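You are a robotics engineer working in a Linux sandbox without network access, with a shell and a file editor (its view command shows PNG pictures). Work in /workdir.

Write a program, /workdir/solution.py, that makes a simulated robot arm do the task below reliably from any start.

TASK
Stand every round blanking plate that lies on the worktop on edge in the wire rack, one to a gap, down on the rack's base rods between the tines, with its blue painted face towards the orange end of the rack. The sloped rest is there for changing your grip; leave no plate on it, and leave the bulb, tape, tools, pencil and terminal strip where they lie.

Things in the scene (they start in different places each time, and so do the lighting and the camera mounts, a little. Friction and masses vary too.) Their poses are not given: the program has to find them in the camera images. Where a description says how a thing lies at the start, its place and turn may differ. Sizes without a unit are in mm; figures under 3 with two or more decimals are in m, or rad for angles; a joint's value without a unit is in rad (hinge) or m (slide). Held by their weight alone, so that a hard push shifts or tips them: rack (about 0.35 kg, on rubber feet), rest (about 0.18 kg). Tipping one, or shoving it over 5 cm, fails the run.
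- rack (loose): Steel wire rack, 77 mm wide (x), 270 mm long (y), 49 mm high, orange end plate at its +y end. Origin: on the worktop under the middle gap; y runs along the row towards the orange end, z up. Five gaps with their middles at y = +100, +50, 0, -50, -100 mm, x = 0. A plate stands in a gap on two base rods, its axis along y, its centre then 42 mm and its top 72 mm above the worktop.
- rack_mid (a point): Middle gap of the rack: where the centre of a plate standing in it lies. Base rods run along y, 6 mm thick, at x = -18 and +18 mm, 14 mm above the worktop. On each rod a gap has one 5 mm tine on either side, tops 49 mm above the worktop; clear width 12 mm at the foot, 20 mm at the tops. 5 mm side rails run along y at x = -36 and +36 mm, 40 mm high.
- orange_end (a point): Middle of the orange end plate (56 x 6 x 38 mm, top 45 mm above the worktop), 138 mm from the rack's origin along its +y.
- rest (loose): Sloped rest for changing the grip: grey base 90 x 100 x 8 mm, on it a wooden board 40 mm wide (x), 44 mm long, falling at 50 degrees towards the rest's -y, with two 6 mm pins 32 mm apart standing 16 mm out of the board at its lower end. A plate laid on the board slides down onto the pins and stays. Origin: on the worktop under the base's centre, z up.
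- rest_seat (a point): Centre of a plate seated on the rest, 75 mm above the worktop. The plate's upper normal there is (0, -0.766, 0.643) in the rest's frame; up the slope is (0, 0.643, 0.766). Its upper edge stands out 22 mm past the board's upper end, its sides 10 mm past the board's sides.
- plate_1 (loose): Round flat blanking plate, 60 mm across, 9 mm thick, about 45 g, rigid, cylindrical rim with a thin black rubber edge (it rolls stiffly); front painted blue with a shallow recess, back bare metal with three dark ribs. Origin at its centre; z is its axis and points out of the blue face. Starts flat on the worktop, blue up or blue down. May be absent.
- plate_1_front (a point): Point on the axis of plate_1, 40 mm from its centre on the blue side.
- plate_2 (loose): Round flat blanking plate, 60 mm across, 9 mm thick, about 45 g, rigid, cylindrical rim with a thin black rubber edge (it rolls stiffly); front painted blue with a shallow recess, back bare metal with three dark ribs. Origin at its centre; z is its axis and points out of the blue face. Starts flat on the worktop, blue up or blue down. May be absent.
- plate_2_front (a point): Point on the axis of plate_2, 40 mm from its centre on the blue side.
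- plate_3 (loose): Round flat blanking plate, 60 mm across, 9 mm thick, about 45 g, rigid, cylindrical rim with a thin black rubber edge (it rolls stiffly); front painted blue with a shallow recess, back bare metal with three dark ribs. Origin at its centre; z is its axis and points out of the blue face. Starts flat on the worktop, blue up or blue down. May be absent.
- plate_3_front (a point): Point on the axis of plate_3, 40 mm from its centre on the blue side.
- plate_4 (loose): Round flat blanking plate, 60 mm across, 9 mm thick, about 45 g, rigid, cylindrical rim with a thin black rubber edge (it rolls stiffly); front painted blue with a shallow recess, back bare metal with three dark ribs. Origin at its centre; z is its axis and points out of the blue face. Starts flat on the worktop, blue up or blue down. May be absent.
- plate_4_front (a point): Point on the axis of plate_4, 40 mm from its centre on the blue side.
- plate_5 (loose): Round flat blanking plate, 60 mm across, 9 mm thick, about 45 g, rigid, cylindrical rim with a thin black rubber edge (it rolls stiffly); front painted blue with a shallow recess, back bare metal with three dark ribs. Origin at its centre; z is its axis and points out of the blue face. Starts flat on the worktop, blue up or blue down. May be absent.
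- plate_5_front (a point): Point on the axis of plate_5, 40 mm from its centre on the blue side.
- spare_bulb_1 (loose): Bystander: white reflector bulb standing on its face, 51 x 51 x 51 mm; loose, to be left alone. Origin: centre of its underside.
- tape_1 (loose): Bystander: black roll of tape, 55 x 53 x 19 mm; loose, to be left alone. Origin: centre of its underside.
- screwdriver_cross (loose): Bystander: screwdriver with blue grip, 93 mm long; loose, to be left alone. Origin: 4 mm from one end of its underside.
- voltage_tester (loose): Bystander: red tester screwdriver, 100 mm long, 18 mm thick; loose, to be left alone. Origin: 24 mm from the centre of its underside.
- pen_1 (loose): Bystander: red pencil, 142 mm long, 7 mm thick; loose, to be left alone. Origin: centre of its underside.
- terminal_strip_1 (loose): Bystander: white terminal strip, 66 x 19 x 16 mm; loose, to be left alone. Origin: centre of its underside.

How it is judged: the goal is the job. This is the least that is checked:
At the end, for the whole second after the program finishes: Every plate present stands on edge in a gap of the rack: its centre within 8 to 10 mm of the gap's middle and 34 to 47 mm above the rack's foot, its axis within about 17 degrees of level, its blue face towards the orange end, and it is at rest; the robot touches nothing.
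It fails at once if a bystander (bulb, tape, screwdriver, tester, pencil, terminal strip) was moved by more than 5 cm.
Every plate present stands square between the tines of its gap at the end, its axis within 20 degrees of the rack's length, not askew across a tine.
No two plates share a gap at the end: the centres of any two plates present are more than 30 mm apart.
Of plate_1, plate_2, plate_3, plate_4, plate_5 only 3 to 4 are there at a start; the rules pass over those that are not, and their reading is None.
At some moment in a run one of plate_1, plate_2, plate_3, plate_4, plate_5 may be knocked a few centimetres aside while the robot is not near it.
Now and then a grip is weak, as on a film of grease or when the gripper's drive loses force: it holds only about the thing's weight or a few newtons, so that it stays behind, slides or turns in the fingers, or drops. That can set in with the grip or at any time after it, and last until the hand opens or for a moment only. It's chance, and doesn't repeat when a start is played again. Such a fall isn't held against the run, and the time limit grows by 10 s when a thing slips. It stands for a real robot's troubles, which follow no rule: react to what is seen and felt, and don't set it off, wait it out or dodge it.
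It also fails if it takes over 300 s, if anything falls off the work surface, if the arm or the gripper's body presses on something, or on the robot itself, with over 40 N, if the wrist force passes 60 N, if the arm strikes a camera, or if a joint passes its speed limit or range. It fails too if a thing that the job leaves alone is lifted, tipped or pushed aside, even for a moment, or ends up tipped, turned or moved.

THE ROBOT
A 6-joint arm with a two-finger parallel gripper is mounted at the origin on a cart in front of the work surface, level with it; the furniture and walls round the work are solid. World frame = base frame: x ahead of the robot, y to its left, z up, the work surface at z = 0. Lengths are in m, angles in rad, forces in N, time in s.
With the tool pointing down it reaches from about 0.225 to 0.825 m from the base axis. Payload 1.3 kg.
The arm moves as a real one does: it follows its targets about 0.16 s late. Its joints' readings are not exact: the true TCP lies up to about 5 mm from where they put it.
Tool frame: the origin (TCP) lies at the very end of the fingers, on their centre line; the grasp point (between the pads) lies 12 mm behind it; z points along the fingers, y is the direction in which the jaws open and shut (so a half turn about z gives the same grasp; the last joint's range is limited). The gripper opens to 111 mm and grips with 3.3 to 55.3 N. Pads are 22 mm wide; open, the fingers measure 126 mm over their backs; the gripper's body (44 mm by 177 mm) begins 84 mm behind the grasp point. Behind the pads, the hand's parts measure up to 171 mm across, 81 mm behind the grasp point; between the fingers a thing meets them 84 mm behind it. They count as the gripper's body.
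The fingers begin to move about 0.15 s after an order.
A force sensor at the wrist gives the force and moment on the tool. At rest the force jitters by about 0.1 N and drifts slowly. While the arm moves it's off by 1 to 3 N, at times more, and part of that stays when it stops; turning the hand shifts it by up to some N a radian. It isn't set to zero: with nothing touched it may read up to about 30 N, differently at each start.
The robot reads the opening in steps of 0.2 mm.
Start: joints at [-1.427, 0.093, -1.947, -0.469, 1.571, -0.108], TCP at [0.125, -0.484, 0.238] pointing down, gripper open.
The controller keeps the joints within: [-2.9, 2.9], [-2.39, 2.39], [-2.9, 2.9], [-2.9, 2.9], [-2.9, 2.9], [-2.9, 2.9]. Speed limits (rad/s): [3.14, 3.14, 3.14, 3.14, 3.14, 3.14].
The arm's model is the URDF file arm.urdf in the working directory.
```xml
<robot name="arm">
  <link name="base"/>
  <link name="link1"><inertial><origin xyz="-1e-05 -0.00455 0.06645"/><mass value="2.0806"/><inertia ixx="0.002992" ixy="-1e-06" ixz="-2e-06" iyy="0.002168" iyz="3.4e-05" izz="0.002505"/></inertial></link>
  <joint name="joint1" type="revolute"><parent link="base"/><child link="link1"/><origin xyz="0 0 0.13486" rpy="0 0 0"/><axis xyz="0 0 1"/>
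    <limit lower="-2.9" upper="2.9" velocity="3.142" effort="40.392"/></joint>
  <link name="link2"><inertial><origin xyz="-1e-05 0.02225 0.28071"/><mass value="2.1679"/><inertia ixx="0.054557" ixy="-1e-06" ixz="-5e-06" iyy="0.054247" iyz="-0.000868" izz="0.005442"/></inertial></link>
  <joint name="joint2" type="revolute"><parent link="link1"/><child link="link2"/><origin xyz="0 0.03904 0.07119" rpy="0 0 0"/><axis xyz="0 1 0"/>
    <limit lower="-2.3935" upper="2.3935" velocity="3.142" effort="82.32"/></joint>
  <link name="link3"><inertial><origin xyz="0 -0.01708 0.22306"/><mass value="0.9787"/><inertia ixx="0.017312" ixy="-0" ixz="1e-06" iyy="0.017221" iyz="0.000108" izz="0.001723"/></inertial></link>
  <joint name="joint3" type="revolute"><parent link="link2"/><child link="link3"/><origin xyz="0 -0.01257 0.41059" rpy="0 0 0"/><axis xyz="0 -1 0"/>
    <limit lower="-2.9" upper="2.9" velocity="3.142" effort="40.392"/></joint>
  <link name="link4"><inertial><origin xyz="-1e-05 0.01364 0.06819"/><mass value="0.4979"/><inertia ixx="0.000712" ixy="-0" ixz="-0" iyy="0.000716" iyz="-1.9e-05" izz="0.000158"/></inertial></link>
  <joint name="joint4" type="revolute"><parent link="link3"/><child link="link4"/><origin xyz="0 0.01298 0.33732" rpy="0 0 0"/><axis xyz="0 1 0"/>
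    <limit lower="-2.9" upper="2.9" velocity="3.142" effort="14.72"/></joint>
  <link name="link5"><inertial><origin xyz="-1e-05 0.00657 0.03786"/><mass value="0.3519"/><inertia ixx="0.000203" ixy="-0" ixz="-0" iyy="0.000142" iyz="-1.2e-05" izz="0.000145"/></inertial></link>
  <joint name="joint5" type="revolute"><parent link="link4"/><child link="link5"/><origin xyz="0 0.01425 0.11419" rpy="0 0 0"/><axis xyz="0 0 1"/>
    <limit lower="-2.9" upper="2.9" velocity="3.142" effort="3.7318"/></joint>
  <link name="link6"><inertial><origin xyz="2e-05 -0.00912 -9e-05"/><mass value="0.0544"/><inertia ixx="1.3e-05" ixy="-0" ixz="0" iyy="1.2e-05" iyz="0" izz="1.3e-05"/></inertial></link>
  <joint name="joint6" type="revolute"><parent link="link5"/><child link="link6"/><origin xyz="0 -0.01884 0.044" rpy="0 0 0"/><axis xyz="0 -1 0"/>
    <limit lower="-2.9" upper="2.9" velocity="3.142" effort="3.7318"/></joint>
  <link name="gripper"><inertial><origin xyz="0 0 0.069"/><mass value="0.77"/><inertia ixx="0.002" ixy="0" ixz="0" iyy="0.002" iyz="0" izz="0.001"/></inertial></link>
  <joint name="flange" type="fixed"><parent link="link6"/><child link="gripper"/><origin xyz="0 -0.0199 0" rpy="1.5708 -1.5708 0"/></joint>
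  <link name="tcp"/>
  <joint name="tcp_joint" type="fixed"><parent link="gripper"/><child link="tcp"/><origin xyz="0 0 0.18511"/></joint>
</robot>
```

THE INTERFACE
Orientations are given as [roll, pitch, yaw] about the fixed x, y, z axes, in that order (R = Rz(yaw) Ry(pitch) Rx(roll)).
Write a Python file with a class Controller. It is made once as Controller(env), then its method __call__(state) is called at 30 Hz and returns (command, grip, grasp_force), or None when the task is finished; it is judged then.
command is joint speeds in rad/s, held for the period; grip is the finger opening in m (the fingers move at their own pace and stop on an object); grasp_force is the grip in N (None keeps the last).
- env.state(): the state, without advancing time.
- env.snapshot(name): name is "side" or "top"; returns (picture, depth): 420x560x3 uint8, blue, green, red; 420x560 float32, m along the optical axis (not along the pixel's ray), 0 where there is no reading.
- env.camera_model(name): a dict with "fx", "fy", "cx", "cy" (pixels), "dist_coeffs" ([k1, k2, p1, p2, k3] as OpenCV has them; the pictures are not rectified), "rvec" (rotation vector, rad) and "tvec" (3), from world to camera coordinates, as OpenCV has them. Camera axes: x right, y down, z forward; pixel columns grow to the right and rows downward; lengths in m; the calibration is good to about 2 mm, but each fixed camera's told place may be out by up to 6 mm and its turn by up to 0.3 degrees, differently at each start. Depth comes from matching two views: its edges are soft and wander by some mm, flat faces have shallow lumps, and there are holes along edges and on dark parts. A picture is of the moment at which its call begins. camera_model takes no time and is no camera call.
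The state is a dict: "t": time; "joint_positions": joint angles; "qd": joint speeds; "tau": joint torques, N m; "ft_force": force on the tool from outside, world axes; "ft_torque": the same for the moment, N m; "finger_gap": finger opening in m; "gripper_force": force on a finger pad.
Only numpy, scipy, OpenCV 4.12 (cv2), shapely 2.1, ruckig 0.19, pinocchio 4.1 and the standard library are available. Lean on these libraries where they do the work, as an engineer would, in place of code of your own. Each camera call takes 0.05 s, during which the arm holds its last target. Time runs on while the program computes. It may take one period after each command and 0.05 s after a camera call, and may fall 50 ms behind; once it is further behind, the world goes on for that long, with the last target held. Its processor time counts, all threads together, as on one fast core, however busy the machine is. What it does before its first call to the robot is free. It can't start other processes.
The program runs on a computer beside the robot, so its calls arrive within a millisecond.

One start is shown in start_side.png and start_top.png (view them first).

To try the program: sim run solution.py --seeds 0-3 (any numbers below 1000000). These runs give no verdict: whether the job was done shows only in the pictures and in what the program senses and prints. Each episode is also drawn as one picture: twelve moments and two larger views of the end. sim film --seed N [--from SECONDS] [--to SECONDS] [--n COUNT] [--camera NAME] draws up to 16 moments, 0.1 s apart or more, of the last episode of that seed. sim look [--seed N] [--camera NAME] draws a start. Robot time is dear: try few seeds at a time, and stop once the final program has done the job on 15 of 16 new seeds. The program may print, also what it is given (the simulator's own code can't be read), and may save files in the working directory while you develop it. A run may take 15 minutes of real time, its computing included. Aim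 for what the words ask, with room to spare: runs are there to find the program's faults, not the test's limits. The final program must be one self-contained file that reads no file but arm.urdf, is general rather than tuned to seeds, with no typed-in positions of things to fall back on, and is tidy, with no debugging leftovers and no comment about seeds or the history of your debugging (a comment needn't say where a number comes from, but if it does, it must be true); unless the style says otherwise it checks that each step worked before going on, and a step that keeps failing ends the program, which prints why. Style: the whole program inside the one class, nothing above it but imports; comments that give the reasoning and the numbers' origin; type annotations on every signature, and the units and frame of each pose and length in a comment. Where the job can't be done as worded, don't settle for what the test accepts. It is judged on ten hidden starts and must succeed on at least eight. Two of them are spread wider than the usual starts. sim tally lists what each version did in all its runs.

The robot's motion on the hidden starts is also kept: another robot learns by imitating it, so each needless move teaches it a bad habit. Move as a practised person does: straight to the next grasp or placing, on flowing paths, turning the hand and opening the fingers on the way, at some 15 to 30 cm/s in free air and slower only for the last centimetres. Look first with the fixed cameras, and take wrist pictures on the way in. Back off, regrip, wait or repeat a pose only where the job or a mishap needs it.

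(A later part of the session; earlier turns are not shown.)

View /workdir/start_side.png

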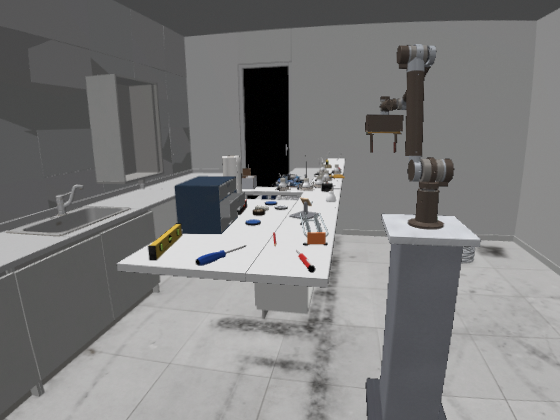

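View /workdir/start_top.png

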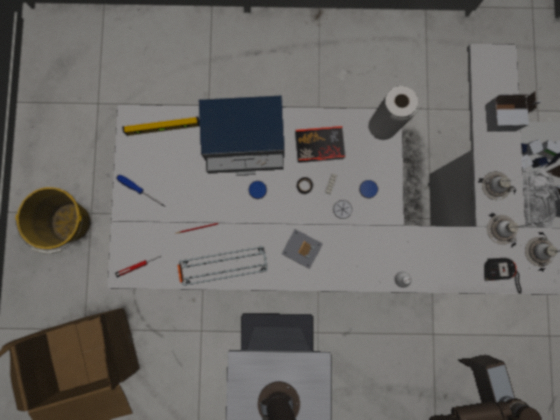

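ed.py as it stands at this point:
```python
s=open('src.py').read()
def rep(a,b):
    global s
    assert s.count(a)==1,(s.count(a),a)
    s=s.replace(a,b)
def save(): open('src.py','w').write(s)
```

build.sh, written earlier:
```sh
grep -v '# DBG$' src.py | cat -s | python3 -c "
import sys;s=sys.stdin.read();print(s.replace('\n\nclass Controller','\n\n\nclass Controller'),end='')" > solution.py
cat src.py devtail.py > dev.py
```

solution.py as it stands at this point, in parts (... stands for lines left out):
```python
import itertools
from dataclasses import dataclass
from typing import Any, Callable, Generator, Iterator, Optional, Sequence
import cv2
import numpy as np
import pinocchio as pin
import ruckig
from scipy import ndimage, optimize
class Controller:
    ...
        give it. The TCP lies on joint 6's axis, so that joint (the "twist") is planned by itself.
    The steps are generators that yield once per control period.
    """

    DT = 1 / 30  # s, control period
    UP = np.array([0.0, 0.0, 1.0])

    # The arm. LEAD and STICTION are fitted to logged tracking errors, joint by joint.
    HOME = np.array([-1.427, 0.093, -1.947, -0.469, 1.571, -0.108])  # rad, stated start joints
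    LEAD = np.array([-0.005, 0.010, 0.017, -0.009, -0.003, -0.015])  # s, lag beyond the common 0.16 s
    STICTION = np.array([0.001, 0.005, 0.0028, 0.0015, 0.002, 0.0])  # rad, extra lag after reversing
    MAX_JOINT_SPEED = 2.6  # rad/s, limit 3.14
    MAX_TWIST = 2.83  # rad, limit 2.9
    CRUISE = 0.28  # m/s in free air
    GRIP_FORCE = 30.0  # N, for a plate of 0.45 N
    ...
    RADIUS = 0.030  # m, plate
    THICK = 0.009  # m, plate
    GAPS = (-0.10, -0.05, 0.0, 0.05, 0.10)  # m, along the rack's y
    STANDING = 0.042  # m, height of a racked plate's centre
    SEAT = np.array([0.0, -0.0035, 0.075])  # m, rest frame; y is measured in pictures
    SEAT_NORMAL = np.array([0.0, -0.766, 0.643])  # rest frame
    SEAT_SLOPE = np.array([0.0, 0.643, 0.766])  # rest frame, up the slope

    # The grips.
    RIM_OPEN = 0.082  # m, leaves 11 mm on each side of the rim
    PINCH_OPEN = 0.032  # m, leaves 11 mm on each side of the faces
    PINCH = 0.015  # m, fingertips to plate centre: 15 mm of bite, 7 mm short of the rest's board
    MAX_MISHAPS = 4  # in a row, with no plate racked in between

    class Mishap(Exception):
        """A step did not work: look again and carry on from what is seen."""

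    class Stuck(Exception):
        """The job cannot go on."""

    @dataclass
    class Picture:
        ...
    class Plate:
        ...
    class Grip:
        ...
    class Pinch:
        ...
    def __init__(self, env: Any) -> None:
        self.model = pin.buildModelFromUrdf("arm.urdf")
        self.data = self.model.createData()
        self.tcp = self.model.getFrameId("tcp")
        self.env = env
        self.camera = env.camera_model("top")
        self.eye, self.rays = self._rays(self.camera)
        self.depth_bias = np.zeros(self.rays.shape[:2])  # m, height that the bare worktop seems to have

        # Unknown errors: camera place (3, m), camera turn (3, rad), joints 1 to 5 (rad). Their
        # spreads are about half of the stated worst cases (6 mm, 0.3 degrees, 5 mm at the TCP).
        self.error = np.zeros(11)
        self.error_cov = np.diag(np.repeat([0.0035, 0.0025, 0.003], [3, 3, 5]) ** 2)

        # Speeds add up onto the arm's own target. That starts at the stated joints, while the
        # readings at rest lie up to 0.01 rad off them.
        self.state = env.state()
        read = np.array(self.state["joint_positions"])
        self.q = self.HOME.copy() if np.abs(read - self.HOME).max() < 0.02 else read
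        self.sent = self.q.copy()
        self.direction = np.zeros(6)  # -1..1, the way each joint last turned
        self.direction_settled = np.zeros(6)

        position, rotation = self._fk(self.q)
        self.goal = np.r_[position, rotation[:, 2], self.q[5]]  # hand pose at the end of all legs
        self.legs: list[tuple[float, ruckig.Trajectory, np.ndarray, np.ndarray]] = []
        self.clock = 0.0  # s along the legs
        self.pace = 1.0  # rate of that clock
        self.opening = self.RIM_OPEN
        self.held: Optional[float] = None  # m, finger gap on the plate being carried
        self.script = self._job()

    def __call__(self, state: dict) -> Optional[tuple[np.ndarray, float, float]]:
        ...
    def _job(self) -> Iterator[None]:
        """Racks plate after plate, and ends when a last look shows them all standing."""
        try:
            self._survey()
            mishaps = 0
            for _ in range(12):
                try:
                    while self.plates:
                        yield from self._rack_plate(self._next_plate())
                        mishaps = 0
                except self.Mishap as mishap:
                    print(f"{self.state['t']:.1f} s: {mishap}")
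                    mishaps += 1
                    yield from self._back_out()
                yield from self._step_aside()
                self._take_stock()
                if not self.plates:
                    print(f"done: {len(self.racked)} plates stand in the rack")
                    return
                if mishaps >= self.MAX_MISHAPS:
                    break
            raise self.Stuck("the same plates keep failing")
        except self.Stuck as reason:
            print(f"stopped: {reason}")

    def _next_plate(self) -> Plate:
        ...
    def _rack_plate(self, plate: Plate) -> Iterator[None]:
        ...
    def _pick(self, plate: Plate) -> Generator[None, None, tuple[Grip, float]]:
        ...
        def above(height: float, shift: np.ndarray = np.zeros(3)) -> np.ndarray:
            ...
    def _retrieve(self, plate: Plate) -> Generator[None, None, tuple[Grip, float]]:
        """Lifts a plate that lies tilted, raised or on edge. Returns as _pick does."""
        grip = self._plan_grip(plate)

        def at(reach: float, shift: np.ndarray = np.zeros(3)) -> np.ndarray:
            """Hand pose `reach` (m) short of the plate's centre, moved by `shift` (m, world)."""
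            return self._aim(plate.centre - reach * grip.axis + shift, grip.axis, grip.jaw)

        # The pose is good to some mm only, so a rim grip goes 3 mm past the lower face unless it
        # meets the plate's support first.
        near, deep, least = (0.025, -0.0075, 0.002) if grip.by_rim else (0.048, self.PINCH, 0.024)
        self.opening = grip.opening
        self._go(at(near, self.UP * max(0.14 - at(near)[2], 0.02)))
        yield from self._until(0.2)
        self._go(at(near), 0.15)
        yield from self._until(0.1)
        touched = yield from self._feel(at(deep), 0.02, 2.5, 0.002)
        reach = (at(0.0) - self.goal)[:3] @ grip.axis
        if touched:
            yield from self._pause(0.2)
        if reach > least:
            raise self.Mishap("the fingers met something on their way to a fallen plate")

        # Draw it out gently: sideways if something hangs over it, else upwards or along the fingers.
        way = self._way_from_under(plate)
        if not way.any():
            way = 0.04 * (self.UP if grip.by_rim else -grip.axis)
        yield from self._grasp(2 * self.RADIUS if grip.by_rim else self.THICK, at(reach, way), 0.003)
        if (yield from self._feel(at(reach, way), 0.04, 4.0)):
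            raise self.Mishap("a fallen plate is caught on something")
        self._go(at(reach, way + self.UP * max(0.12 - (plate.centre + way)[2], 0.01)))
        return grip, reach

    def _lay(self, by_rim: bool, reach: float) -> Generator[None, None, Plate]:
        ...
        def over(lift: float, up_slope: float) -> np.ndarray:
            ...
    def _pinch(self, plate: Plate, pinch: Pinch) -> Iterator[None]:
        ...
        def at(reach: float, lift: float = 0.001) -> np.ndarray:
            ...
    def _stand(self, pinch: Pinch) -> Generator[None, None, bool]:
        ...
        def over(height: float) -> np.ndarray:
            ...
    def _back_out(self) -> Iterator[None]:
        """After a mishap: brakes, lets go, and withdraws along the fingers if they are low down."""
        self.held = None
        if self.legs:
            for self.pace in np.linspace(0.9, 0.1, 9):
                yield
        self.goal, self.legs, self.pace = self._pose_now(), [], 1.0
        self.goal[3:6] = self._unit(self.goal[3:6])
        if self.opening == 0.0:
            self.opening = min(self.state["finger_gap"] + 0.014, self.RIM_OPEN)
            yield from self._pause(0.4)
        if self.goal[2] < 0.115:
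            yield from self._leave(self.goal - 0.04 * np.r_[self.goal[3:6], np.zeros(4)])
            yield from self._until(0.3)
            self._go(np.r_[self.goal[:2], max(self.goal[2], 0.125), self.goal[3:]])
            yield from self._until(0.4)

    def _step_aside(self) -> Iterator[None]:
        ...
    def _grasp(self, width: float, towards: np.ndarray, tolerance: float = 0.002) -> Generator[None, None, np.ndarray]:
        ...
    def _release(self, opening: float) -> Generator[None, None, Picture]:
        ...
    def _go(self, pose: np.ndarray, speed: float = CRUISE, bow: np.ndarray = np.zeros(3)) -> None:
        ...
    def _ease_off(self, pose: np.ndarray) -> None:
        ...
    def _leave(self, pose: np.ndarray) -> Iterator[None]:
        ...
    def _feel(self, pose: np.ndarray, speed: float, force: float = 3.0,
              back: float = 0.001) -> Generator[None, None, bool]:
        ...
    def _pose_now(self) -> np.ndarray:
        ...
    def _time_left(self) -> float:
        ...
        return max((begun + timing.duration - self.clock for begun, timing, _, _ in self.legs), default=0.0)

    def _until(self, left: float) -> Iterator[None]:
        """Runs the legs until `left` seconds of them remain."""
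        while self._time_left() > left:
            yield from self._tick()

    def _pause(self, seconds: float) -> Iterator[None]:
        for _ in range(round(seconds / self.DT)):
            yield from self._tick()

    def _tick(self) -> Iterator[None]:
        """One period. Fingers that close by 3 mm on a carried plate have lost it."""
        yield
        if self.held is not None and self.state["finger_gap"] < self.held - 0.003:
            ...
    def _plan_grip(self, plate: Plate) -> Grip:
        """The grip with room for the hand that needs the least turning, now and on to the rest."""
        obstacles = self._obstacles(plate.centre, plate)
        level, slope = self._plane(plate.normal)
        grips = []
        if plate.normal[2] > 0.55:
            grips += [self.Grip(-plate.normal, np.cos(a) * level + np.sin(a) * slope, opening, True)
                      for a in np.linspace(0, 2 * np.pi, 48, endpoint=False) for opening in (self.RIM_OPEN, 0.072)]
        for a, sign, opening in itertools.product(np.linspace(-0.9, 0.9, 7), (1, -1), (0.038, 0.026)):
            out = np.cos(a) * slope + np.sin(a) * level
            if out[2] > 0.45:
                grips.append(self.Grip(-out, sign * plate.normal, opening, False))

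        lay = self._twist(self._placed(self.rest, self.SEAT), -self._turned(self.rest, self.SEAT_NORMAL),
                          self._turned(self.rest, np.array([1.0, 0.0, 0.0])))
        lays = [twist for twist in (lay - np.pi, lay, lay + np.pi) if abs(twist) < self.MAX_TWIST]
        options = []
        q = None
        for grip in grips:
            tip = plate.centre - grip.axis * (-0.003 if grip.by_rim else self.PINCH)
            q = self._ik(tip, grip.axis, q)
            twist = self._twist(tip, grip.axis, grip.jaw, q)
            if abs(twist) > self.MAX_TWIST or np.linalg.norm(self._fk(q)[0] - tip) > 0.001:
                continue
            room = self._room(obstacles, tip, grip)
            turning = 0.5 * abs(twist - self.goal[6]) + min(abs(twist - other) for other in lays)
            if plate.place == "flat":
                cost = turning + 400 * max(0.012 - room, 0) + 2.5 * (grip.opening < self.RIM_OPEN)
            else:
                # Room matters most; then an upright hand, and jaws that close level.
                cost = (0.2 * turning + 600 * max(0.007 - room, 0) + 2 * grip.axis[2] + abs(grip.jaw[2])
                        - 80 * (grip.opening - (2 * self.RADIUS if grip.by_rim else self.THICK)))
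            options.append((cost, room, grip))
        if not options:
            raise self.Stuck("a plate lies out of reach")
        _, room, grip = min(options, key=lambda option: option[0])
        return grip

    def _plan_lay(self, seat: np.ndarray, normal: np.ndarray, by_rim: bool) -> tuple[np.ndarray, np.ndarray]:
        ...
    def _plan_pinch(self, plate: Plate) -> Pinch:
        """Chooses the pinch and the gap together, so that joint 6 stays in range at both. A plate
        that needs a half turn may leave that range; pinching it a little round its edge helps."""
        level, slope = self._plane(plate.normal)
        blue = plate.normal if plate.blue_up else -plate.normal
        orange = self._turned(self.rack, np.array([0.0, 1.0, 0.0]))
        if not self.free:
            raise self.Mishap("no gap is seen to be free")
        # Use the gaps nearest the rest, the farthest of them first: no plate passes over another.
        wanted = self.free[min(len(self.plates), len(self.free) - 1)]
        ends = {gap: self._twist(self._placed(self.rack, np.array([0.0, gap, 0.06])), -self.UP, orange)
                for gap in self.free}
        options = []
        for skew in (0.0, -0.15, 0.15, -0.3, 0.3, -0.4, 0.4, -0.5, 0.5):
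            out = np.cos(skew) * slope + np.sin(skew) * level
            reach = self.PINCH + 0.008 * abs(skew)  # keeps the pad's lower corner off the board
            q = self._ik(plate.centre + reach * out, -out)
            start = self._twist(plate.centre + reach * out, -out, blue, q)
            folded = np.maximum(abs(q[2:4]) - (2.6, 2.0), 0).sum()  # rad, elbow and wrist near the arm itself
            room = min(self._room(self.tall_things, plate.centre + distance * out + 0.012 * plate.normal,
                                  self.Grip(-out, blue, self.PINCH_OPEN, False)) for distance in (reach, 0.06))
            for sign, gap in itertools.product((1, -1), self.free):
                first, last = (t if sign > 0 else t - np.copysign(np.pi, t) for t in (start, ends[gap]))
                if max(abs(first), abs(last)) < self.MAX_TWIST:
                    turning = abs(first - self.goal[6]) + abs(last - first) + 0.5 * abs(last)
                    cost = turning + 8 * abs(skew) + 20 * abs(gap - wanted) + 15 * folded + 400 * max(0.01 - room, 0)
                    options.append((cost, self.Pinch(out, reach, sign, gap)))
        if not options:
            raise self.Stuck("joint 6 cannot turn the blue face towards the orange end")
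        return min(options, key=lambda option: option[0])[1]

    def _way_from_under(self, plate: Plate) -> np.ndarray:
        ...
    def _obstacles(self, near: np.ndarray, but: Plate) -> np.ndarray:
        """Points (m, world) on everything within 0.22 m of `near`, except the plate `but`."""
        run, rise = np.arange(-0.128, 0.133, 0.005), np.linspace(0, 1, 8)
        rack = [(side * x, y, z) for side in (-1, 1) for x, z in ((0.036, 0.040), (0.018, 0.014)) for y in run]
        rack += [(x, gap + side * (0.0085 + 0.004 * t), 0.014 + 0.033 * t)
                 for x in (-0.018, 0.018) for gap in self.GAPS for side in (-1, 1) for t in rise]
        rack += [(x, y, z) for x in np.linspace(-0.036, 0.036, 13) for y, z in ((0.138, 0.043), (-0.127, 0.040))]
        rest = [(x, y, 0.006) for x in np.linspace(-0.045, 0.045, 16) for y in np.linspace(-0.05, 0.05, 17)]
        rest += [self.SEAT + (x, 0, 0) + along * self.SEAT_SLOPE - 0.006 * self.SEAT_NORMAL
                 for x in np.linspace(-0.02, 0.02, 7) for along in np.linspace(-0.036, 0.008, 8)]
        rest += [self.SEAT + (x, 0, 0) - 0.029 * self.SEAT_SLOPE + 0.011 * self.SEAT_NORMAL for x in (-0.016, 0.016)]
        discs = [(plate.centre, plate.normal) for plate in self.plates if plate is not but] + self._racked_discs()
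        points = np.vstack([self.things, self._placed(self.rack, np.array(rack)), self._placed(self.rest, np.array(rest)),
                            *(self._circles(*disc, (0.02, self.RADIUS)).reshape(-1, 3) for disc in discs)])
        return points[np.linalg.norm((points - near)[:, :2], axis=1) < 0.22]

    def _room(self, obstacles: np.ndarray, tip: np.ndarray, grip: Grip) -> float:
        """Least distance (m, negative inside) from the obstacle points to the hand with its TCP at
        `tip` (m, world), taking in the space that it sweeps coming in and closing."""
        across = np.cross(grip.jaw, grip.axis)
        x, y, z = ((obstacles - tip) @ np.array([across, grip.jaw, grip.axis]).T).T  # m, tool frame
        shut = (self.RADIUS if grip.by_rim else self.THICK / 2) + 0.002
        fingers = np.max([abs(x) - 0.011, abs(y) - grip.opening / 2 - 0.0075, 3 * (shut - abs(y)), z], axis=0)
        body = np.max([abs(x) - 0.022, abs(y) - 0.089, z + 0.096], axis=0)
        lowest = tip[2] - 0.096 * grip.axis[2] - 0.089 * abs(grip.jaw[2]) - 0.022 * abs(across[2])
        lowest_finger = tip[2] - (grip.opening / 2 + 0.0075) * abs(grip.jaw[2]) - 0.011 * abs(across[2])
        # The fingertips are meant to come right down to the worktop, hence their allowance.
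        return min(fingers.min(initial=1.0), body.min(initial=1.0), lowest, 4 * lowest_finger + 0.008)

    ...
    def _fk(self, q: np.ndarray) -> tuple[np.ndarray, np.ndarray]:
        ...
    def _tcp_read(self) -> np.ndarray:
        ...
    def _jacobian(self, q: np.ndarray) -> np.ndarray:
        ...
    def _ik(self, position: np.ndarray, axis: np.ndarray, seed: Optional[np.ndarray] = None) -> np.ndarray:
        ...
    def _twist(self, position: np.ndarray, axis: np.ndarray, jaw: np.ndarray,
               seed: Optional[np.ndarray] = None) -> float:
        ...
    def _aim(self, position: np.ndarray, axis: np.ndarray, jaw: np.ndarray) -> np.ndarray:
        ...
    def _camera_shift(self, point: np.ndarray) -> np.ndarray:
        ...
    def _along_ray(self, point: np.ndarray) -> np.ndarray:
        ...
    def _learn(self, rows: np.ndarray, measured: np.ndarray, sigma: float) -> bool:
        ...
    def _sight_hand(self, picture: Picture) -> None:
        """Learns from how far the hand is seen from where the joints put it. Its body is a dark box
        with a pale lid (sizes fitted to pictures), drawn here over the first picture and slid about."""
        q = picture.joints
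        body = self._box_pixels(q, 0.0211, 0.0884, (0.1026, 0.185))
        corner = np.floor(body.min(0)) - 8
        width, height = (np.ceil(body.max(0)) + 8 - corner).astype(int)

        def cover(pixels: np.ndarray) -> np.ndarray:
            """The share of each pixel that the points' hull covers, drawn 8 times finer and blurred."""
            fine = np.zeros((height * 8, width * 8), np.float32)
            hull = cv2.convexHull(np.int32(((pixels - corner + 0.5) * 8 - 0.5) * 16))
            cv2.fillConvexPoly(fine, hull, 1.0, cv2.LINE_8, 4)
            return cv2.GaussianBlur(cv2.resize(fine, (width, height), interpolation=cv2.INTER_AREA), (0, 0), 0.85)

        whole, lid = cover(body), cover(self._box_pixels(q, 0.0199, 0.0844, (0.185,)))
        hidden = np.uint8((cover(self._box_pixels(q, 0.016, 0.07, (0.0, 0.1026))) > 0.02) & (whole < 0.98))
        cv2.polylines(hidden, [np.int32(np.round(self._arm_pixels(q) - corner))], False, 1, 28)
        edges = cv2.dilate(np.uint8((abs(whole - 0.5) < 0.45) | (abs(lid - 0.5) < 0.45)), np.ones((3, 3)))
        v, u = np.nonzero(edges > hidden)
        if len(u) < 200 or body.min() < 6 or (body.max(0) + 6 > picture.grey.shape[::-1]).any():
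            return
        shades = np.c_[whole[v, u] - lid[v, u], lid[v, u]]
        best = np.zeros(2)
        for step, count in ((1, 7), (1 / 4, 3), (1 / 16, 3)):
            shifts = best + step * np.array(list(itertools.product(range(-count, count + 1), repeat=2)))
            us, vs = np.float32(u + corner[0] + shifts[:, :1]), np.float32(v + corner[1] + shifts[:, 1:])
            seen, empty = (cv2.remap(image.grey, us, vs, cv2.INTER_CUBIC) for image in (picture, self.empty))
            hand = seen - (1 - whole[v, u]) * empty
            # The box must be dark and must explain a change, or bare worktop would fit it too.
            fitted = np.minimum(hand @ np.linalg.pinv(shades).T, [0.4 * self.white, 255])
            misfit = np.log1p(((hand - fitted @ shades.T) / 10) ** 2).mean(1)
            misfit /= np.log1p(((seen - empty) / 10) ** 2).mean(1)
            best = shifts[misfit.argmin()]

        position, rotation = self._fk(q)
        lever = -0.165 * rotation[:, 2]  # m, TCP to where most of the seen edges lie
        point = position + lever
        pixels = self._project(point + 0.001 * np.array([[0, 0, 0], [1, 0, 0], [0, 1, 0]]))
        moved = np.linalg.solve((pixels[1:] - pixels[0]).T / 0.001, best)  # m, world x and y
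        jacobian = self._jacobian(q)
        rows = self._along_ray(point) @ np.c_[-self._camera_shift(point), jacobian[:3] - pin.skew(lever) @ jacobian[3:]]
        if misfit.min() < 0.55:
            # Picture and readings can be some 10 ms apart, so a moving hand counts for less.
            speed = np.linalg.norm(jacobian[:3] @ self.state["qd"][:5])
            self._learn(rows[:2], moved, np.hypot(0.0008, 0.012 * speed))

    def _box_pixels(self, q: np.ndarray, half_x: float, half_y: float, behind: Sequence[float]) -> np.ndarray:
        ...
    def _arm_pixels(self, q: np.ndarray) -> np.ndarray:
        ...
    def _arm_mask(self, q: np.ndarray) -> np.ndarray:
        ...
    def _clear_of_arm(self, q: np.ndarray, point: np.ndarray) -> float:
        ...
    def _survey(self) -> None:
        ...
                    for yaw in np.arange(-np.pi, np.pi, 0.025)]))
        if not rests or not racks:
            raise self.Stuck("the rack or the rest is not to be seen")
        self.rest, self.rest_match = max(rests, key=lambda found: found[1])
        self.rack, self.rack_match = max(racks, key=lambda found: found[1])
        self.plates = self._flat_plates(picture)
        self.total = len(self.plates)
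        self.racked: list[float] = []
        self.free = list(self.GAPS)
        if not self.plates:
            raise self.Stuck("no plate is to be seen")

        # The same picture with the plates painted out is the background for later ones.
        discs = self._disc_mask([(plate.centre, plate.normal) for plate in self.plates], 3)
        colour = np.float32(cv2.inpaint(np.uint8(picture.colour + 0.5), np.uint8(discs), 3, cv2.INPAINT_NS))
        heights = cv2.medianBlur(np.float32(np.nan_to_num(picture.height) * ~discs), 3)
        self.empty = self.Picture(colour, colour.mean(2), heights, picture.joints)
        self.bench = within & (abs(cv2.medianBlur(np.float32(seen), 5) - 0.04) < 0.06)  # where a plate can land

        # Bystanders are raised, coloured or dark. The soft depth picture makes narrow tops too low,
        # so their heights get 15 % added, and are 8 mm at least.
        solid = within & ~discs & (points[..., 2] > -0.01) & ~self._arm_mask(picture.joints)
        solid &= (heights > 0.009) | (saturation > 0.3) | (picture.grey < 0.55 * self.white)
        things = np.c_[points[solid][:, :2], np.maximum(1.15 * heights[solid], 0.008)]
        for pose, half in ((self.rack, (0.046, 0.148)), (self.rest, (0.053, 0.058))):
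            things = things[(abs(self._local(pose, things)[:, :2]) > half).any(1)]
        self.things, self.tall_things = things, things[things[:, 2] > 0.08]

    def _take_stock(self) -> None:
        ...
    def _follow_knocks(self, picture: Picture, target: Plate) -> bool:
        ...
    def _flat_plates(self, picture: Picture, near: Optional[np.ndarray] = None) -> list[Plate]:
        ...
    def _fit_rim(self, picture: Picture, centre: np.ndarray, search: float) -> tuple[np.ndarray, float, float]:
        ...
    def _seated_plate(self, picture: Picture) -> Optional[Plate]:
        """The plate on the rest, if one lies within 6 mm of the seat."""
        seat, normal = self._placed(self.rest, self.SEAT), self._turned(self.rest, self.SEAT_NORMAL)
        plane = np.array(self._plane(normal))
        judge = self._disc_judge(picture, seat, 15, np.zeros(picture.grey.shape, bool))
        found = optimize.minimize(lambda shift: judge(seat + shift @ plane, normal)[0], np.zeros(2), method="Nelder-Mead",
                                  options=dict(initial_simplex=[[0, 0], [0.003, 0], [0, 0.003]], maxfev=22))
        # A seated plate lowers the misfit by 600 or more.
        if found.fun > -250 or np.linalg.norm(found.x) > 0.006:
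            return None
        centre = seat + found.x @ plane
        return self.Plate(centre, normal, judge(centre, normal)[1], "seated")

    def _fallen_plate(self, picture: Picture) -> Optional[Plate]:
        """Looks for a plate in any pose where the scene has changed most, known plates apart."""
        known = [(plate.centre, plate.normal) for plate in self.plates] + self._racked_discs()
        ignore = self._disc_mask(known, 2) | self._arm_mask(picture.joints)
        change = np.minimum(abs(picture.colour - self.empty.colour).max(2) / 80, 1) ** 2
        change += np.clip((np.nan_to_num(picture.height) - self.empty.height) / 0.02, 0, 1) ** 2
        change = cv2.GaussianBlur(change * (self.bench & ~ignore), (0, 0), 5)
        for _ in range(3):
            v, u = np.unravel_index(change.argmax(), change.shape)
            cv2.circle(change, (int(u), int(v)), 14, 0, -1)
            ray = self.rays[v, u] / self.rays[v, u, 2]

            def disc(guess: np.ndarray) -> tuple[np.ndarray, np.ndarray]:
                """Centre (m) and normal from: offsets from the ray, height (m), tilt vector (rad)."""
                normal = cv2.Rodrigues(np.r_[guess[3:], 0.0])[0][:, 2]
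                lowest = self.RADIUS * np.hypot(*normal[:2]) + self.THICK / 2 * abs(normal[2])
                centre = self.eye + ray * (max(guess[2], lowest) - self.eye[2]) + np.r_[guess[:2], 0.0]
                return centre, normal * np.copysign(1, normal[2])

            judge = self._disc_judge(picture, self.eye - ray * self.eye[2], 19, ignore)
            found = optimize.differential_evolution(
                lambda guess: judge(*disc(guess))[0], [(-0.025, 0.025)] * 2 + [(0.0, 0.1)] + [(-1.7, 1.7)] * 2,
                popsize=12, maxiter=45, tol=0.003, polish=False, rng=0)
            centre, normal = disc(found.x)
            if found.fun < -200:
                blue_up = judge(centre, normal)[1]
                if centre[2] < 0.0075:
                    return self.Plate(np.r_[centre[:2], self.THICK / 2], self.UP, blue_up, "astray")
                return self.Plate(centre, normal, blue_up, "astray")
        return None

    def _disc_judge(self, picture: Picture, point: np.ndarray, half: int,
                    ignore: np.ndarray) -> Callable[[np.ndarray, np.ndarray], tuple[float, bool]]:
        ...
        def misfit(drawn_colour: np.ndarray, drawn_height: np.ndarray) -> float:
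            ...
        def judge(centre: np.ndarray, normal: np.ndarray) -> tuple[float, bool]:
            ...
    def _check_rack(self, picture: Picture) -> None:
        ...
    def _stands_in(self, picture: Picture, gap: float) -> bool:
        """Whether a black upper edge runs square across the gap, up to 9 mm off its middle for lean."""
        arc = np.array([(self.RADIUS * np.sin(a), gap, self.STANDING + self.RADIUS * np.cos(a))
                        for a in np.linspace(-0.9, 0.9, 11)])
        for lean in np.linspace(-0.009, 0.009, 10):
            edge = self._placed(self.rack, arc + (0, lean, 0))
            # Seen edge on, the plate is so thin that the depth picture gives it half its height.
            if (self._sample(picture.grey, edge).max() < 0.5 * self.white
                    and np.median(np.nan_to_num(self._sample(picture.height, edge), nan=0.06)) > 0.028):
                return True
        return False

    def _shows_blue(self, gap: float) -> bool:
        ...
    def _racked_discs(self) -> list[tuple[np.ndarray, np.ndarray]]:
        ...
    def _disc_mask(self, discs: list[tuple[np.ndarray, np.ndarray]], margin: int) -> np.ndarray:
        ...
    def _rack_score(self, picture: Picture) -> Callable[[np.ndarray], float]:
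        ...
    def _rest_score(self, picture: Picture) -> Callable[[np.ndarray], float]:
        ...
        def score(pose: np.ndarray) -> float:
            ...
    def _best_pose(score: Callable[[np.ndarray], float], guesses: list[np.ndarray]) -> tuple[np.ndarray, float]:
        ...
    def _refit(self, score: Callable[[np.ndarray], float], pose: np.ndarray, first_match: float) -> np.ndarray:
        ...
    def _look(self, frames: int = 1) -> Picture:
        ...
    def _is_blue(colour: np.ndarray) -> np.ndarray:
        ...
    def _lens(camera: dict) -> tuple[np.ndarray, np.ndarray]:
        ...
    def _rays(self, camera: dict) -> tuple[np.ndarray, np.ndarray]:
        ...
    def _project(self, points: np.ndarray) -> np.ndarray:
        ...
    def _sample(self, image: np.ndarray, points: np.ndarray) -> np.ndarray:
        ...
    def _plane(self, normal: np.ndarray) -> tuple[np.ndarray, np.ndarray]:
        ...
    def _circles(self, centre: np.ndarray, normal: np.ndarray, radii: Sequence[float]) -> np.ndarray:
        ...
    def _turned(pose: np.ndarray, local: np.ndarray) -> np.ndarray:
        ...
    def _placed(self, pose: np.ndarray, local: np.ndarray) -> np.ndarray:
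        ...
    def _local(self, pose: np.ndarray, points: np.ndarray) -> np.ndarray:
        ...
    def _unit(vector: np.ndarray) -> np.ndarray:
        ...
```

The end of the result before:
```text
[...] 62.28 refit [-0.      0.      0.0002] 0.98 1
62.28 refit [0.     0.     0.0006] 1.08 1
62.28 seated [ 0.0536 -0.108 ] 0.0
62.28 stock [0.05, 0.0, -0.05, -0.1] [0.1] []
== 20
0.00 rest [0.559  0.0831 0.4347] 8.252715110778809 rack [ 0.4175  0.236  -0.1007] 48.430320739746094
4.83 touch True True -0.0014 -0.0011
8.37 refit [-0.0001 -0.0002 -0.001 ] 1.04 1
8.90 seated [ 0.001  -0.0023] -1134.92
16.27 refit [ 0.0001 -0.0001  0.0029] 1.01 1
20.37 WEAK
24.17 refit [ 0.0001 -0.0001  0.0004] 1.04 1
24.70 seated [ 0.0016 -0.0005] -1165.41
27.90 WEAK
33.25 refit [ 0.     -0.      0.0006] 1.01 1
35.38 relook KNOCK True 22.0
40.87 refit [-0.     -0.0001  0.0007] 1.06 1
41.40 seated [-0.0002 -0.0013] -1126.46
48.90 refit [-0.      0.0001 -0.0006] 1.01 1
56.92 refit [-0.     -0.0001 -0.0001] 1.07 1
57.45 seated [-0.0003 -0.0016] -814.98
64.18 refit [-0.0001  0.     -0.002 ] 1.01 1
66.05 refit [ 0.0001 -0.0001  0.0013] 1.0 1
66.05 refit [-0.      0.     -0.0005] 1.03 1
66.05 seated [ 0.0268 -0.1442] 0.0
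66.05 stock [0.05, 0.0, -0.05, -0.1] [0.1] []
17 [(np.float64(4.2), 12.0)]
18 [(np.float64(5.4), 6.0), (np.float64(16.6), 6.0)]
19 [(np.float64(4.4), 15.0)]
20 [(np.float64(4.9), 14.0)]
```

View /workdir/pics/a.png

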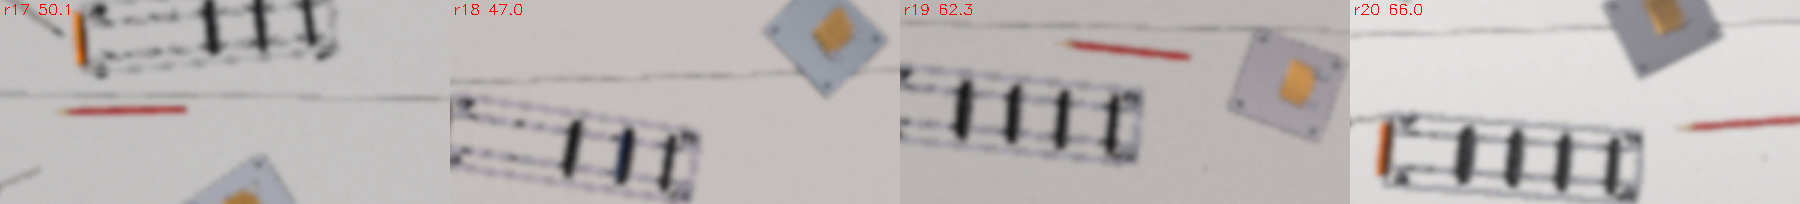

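```bash
cd /workdir; python3 - <<'E'
import ed
from ed import *
rep("LEAD and STICTION are fitted to logged tracking errors, joint by joint.","LEAD and STICTION are rounded from fits to logged tracking errors, joint by joint.")
rep("lowers the misfit by 600 or more.","lowers the misfit by some 600 to 1500.")
rep("the depth picture gives it half its height.","the depth picture gives it too little height.")
rep("# Picture and readings can be some 10 ms apart, so a moving hand counts for less.","# A moving hand is seen up to about 12 ms of its travel off, so it counts for less.")
rep("the farthest of them first: no plate passes over another.","the farthest of them first, so as not to carry over plates.")
rep('''            for self.pace in np.linspace(0.9, 0.1, 9):
''','''            for pace in np.linspace(0.9, 0.1, 9):
                self.pace = pace
''')
rep("for _ in range(12):","for _ in range(self.MAX_ROUNDS):")
rep("    MAX_MISHAPS = 4  # in a row, with no plate racked in between\n","\n    MAX_MISHAPS = 4  # in a row, with no plate racked in between\n    MAX_ROUNDS = 12  # fresh looks at the whole scene; more would not fit into the 300 s\n")
rep("        self.script = self._job()\n",'''
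        # The scene; _survey fills these in.
        self.rack: np.ndarray  # ground pose
        self.rest: np.ndarray  # ground pose
        self.rack_match: float  # their scores in the first, unhindered view
        self.rest_match: float
        self.things: np.ndarray  # m, world, points on top of bystanders and furniture
        self.tall_things: np.ndarray  # those of them that the hand's body could meet
        self.empty: Controller.Picture  # the scene without plates
        self.bench: np.ndarray  # the pixels where a plate can land
        self.white: float  # the worktop's grey level
        self.total = 0  # plates in the job
        self.plates: list[Controller.Plate] = []  # those still to be racked
        self.racked: list[float] = []  # gaps that hold a plate, m along the rack's y
        self.free = list(self.GAPS)  # gaps with nothing in or over them
        self.script = self._job()
''')
rep('''        self.racked: list[float] = []
        self.free = list(self.GAPS)
''','')
rep("  # where a plate can land\n\n        # Bystanders","\n\n        # Bystanders")
rep('''            raise self.Stuck("the same plates keep failing")''','''            raise self.Stuck(f"the steps keep failing, with {len(self.plates)} plates left")''')
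rep("        return min(fingers.min(initial=1.0)","        return min(fingers.min(initial=1.0)")
rep('''        fingers = np.max([abs(x)''','''        # Pads are 22 mm wide and 7.5 mm thick; the body, 44 x 177 mm, begins 96 mm behind the TCP.
        fingers = np.max([abs(x)''')
rep('''        run, rise = np.arange''','''        # The rack and the rest are too thin for the depth picture, so they are modelled (m, own frames).
        run, rise = np.arange''')
rep('''            if plate.place == "flat":
                cost =''','''            # Costs are in rad of turning: a millimetre of missing room weighs 0.4 to 0.6 rad.
            if plate.place == "flat":
                cost =''')
rep('''        near, deep, least =''','''        # The three reaches (m): where feeling begins, where it aims, and the most that still grips.
        near, deep, least =''')
rep('''            if found.fun < -200:
''','''            if found.fun < -200:  # a plate lowers the misfit by about 400 or more
''')
rep('''        if misfit.min() < 0.55:
''','''        if misfit.min() < 0.55:  # true fits leave under 0.4 of the change unexplained
''')
rep('''    def _pause(self, seconds: float) -> Iterator[None]:
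''','''    def _pause(self, seconds: float) -> Iterator[None]:
        """Lets time pass; legs under way run on."""
''')
save()
E
sh build.sh; awk 'length>120' solution.py; grep -n -i -e dbg -e seed solution.py; wc -l solution.py; sed -n 1,60p solution.py; sed -n 160,440p solution.py; grep -h ' hand' data/r1[0-9].txt data/r20.txt | awk '{print $NF}' | sort -n | tail -8
```

```text
        points = np.vstack([self.things, self._placed(self.rack, np.array(rack)), self._placed(self.rest, np.array(rest)),
        found = optimize.minimize(lambda shift: judge(seat + shift @ plane, normal)[0], np.zeros(2), method="Nelder-Mead",
661:    def _ik(self, position: np.ndarray, axis: np.ndarray, seed: Optional[np.ndarray] = None) -> np.ndarray:
663:        q = np.r_[np.arctan2(position[1], position[0]), self.HOME[1:]] if seed is None else seed.copy()
676:               seed: Optional[np.ndarray] = None) -> float:
678:        rotation = self._fk(np.r_[self._ik(position, axis, seed)[:5], 0.0])[1]
1178 solution.py
import itertools
from dataclasses import dataclass
from typing import Any, Callable, Generator, Iterator, Optional, Sequence

import cv2
import numpy as np
import pinocchio as pin
import ruckig
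from scipy import ndimage, optimize


class Controller:
    """Stands the blanking plates in the wire rack, blue face towards the orange end.

    A flat plate can be gripped only by its rim, and the rack's side rails leave no room for that
    grip. So each plate is picked by the rim, laid on the sloped rest, pinched by its upper edge,
    turned and lowered into a gap. The top camera finds the things and also watches the hand, which
    takes out the errors of its own mount and of the joint readings.

    Units are m, rad, N and s; positions and directions are in the world frame unless a comment
    names another. Two kinds of pose are used:
      ground pose (rack, rest): [x, y, yaw] in the world as the top camera sees it;
      hand pose: [TCP position (3), tool z axis (3), joint 6] in the world as the joint readings
        give it. The TCP lies on joint 6's axis, so that joint (the "twist") is planned by itself.
    The steps are generators that yield once per control period.
    """

    DT = 1 / 30  # s, control period
    UP = np.array([0.0, 0.0, 1.0])

    # The arm. LEAD and STICTION are rounded from fits to logged tracking errors, joint by joint.
    HOME = np.array([-1.427, 0.093, -1.947, -0.469, 1.571, -0.108])  # rad, stated start joints
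    LEAD = np.array([-0.005, 0.010, 0.017, -0.009, -0.003, -0.015])  # s, lag beyond the common 0.16 s
    STICTION = np.array([0.001, 0.005, 0.0028, 0.0015, 0.002, 0.0])  # rad, extra lag after reversing
    MAX_JOINT_SPEED = 2.6  # rad/s, limit 3.14
    MAX_TWIST = 2.83  # rad, limit 2.9
    CRUISE = 0.28  # m/s in free air
    GRIP_FORCE = 30.0  # N, for a plate of 0.45 N

    # The things, from the task's description.
    RADIUS = 0.030  # m, plate
    THICK = 0.009  # m, plate
    GAPS = (-0.10, -0.05, 0.0, 0.05, 0.10)  # m, along the rack's y
    STANDING = 0.042  # m, height of a racked plate's centre
    SEAT = np.array([0.0, -0.0035, 0.075])  # m, rest frame; y is measured in pictures
    SEAT_NORMAL = np.array([0.0, -0.766, 0.643])  # rest frame
    SEAT_SLOPE = np.array([0.0, 0.643, 0.766])  # rest frame, up the slope

    # The grips.
    RIM_OPEN = 0.082  # m, leaves 11 mm on each side of the rim
    PINCH_OPEN = 0.032  # m, leaves 11 mm on each side of the faces
    PINCH = 0.015  # m, fingertips to plate centre: 15 mm of bite, 7 mm short of the rest's board

    MAX_MISHAPS = 4  # in a row, with no plate racked in between
    MAX_ROUNDS = 12  # fresh looks at the whole scene; more would not fit into the 300 s

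    class Mishap(Exception):
        """A step did not work: look again and carry on from what is seen."""

    class Stuck(Exception):

    # ------------------------------------------------------------------ the job

    def _job(self) -> Iterator[None]:
        """Racks plate after plate, and ends when a last look shows them all standing."""
        try:
            self._survey()
            mishaps = 0
            for _ in range(self.MAX_ROUNDS):
                try:
                    while self.plates:
                        yield from self._rack_plate(self._next_plate())
                        mishaps = 0
                except self.Mishap as mishap:
                    print(f"{self.state['t']:.1f} s: {mishap}")
                    mishaps += 1
                    yield from self._back_out()
                yield from self._step_aside()
                self._take_stock()
                if not self.plates:
                    print(f"done: {len(self.racked)} plates stand in the rack")
                    return
                if mishaps >= self.MAX_MISHAPS:
                    break
            raise self.Stuck(f"the steps keep failing, with {len(self.plates)} plates left")
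        except self.Stuck as reason:
            print(f"stopped: {reason}")

    def _next_plate(self) -> Plate:
        """A seated or fallen plate may be in the others' way, so it goes first. Next come those that
        need a half turn, since joint 6 has the most room for it at the far gaps; then the nearest."""
        upper_faces_orange = np.cos(self.rest[2] - self.rack[2]) < 0
        return min(self.plates, key=lambda plate: (("seated", "astray", "flat").index(plate.place),
                                                   plate.blue_up == upper_faces_orange,
                                                   np.linalg.norm(plate.centre - self.goal[:3])))

    def _rack_plate(self, plate: Plate) -> Iterator[None]:
        """Takes one plate from wherever it is, by way of the rest, into the rack."""
        if plate.place == "seated":
            self.plates.remove(plate)
        else:
            grip, reach = yield from (self._pick(plate) if plate.place == "flat" else self._retrieve(plate))
            self.plates.remove(plate)
            plate = yield from self._lay(grip.by_rim, reach)
        for _ in range(2):
            pinch = self._plan_pinch(plate)
            yield from self._pinch(plate, pinch)
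            if (yield from self._stand(pinch)):
                return
            print(f"{self.state['t']:.1f} s: the plate does not enter its gap; taking a new grip")
            plate = yield from self._lay(False, pinch.reach)
        raise self.Mishap("the plate does not enter its gap")

    def _pick(self, plate: Plate) -> Generator[None, None, tuple[Grip, float]]:
        """Lifts a flat plate by its rim. Returns the grip and the reach: how far the plate's
        centre lies beyond the TCP along tool z (m)."""
        grip = self._plan_grip(plate)

        def above(height: float, shift: np.ndarray = np.zeros(3)) -> np.ndarray:
            """Hand pose with the fingertips this high (m) at the plate, moved by `shift` (m, world)."""
            return self._aim(np.r_[plate.centre[:2], height] + shift, grip.axis, grip.jaw)

        # Travel at 100 mm, over the rest (78 mm) and the bulb (51 mm). The plate may have been
        # knocked, so look again just before the arm hides it.
        self.opening = grip.opening
        self._go(above(0.10))
        while self._time_left() > 0.5 and self._clear_of_arm(self.state["joint_positions"], plate.centre) > 24:
            yield
        picture = self._look()
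        self._sight_hand(picture)
        if self._follow_knocks(picture, plate):
            grip = self._plan_grip(plate)
            self.opening = grip.opening
            self._go(above(0.10))
        yield from self._until(0.45)
        self._go(above(0.018))
        yield from self._until(0.1)

        # The rim is only 9 mm high and the TCP up to 5 mm off, so feel for the worktop until its
        # height is known. The grip is taken 1.5 to 2 mm above it, where the fingers do not drag.
        row = np.r_[np.zeros(6), self._jacobian(self.q)[2]]
        unsure = row @ self.error_cov @ row > 0.0008 ** 2
        if unsure:
            self._sight_hand(self._look())
        touched = yield from self._feel(above(-0.008 if unsure else 0.0015), 0.016 if unsure else 0.03, 2.5, 0.002)
        height = self._tcp_read()[2]
        if touched and height < 0.006 and self._learn(row[None], np.array([-height]), 0.0004):
            yield from self._pause(0.2)
        elif touched or unsure:
            raise self.Mishap("the fingers did not come down on the worktop beside the plate")
        aside = self._way_from_under(plate)
        taken = yield from self._grasp(2 * self.RADIUS, above(0.002, aside) if aside.any() else above(0.10))
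        if aside.any():
            self._go(above(0.002, aside), 0.1)
            yield from self._until(0.15)
        self._go(above(0.10, aside))
        return grip, taken[2] + row @ self.error - self.THICK / 2

    def _retrieve(self, plate: Plate) -> Generator[None, None, tuple[Grip, float]]:
        """Lifts a plate that lies tilted, raised or on edge. Returns as _pick does."""
        grip = self._plan_grip(plate)

        def at(reach: float, shift: np.ndarray = np.zeros(3)) -> np.ndarray:
            """Hand pose `reach` (m) short of the plate's centre, moved by `shift` (m, world)."""
            return self._aim(plate.centre - reach * grip.axis + shift, grip.axis, grip.jaw)

        # The pose is good to some mm only, so a rim grip goes 3 mm past the lower face unless it
        # meets the plate's support first.
        # The three reaches (m): where feeling begins, where it aims, and the most that still grips.
        near, deep, least = (0.025, -0.0075, 0.002) if grip.by_rim else (0.048, self.PINCH, 0.024)
        self.opening = grip.opening
        self._go(at(near, self.UP * max(0.14 - at(near)[2], 0.02)))
        yield from self._until(0.2)
        self._go(at(near), 0.15)
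        yield from self._until(0.1)
        touched = yield from self._feel(at(deep), 0.02, 2.5, 0.002)
        reach = (at(0.0) - self.goal)[:3] @ grip.axis
        if touched:
            yield from self._pause(0.2)
        if reach > least:
            raise self.Mishap("the fingers met something on their way to a fallen plate")

        # Draw it out gently: sideways if something hangs over it, else upwards or along the fingers.
        way = self._way_from_under(plate)
        if not way.any():
            way = 0.04 * (self.UP if grip.by_rim else -grip.axis)
        yield from self._grasp(2 * self.RADIUS if grip.by_rim else self.THICK, at(reach, way), 0.003)
        if (yield from self._feel(at(reach, way), 0.04, 4.0)):
            raise self.Mishap("a fallen plate is caught on something")
        self._go(at(reach, way + self.UP * max(0.12 - (plate.centre + way)[2], 0.01)))
        return grip, reach

    def _lay(self, by_rim: bool, reach: float) -> Generator[None, None, Plate]:
        """Lays the held plate on the rest and returns it as seen there. `reach` is as in _pick."""
        seat = self._placed(self.rest, self.SEAT)
        normal, slope = self._turned(self.rest, self.SEAT_NORMAL), self._turned(self.rest, self.SEAT_SLOPE)
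        axis, jaw = self._plan_lay(seat, normal, by_rim)

        def over(lift: float, up_slope: float) -> np.ndarray:
            """Hand pose with the plate this far off the seat (m), along its normal and up the slope."""
            return self._aim(seat + lift * normal + up_slope * slope - reach * axis, axis, jaw)

        # Come in over the 16 mm pins. The rest is light, so let go 2.5 mm off the board and 4 mm
        # above the pins rather than press on either.
        yield from self._until(0.45)
        self._go(over(0.04, 0.015 if by_rim else 0.03), bow=0.01 * self.UP)
        yield from self._until(0.3)
        self._go(over(0.014, 0.006), 0.12)
        yield from self._until(0.1)
        touched = yield from self._feel(over(0.0025, 0.004), 0.03, 2.5)
        picture = yield from self._release(0.078 if by_rim else self.PINCH_OPEN)
        if by_rim:
            self._check_rack(picture)
        self._go(over(0.035, 0.004) if by_rim else over(0.0025, 0.04), 0.12)
        yield from self._until(0.05)
        seated = self._seated_plate(self._look())
        if seated is None:
            raise self.Mishap("the plate did not settle on the rest")
        return seated

    def _pinch(self, plate: Plate, pinch: Pinch) -> Iterator[None]:
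        """Lifts a seated plate off the rest by its upper edge."""
        jaw = pinch.sign * (plate.normal if plate.blue_up else -plate.normal)

        def at(reach: float, lift: float = 0.001) -> np.ndarray:
            """Hand pose `reach` (m) from the plate's centre and `lift` (m) along its normal. The
            1 mm makes the closing fingers raise the plate off the board, not press on the rest."""
            return self._aim(plate.centre + reach * pinch.out + lift * plate.normal, -pinch.out, jaw)

        # Unless the hand is there already, a bow carries the turning fingers round the plate's edge.
        self.opening = self.PINCH_OPEN
        before = at(0.05)
        self._go(before, bow=0.015 * (plate.normal + pinch.out) * (np.linalg.norm((before - self.goal)[:3]) > 0.03))
        yield from self._until(0.2)
        self._go(at(0.032), 0.1)
        yield from self._until(0.1)
        if (yield from self._feel(at(pinch.reach), 0.04)):
            raise self.Mishap("the fingers met something on their way over the plate's edge")
        # 45 mm up the slope brings the plate's lower edge past the board's upper end.
        clear = at(pinch.reach + 0.045, 0.012)
        yield from self._grasp(self.THICK, clear)
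        self._go(clear)
        yield from self._until(0.3)

    def _stand(self, pinch: Pinch) -> Generator[None, None, bool]:
        """Stands the pinched plate in a gap. Returns False, still holding it, if it does not go in."""
        jaw = pinch.sign * self._turned(self.rack, np.array([0.0, 1.0, 0.0]))

        def over(height: float) -> np.ndarray:
            """Hand pose with the plate's centre this high (m) over the worktop at the gap."""
            return self._aim(self._placed(self.rack, np.array([0.0, pinch.gap, height + pinch.reach])), -self.UP, jaw)

        # At 120 mm the plate clears those in the rack by 18 mm; at 73 mm it reaches the tines' tops.
        self._go(over(0.12), bow=0.012 * self.UP)
        yield from self._until(0.3)
        self._go(over(0.088), 0.15)
        yield from self._until(0.1)
        self._sight_hand(self._look())
        touched = yield from self._feel(over(self.STANDING), 0.035)
        if self.goal[2] > over(0.066)[2]:
            yield from self._leave(over(0.12))
            return False
        picture = yield from self._release(0.026)
        self.racked.append(pinch.gap)
        self.free.remove(pinch.gap)
        self.rest = self._refit(self._rest_score(picture), self.rest, self.rest_match)
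        yield from self._leave(over(0.10))
        yield from self._until(0.3)
        return True

    def _back_out(self) -> Iterator[None]:
        """After a mishap: brakes, lets go, and withdraws along the fingers if they are low down."""
        self.held = None
        if self.legs:
            for pace in np.linspace(0.9, 0.1, 9):
                self.pace = pace
                yield
        self.goal, self.legs, self.pace = self._pose_now(), [], 1.0
        self.goal[3:6] = self._unit(self.goal[3:6])
        if self.opening == 0.0:
            self.opening = min(self.state["finger_gap"] + 0.014, self.RIM_OPEN)
            yield from self._pause(0.4)
        if self.goal[2] < 0.115:
            yield from self._leave(self.goal - 0.04 * np.r_[self.goal[3:6], np.zeros(4)])
            yield from self._until(0.3)
            self._go(np.r_[self.goal[:2], max(self.goal[2], 0.125), self.goal[3:]])
            yield from self._until(0.4)

    def _step_aside(self) -> Iterator[None]:
        """Draws the hand back to 0.28 m from the base, where it hides nothing on the worktop."""
        position = 0.28 * self._unit(self.goal[:3] * [1, 1, 0]) + 0.15 * self.UP
        self._go(np.r_[position, -self.UP, self.goal[6]])
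        yield from self._until(0.0)
        yield from self._pause(0.2)

    # ------------------------------------------------------------------ fingers

    def _grasp(self, width: float, towards: np.ndarray, tolerance: float = 0.002) -> Generator[None, None, np.ndarray]:
        """Grips, checks that the fingers stop at `width` (m), and eases off towards a hand pose.
        If the pads' force gives way while the plate is still on its support, it grips afresh.
        Returns where the TCP was read (m, world) when the grip was taken."""
        opening, pose = self.opening, self.goal.copy()
        for _ in range(3):
            self.opening = 0.0
            yield from self._pause(0.25)
            self._sight_hand(self._look())
            gaps: list[float] = []
            while len(gaps) < 3 or (abs(gaps[-1] - gaps[-3]) > 0.0005 and len(gaps) < 60):
                gaps.append(self.state["finger_gap"])
                yield
            if abs(gaps[-1] - width) > tolerance:
                raise self.Mishap(f"the fingers closed to {gaps[-1] * 1000:.1f} mm, not to {width * 1000:.0f} mm")
            taken = self._tcp_read()
            self._ease_off(towards)
            while self.state["gripper_force"] > 0.5 * self.GRIP_FORCE:
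                if self._time_left() <= 0.15:
                    self.held = gaps[-1]
                    return taken
                yield
            print(f"{self.state['t']:.1f} s: the grip feels weak; gripping again")
            self.opening = opening
            self.goal, self.legs = self._pose_now(), []
            self._go(pose, 0.04)
            yield from self._pause(0.5)
        raise self.Mishap("the grip stays weak")

    def _release(self, opening: float) -> Generator[None, None, Picture]:
        """Opens to `opening` (m), and returns a picture taken while the fingers get going."""
        clear = self.state["finger_gap"] + 0.007
        self.held, self.opening = None, opening
        yield from self._pause(0.1)
        picture = self._look()
        self._sight_hand(picture)
        for _ in range(45):
            if self.state["finger_gap"] > clear:
                return picture
            yield
        raise self.Stuck("the fingers do not open")

    # ------------------------------------------------------------------ motion

0.37
0.37
0.37
0.37
0.39
0.4
0.41
0.43
```

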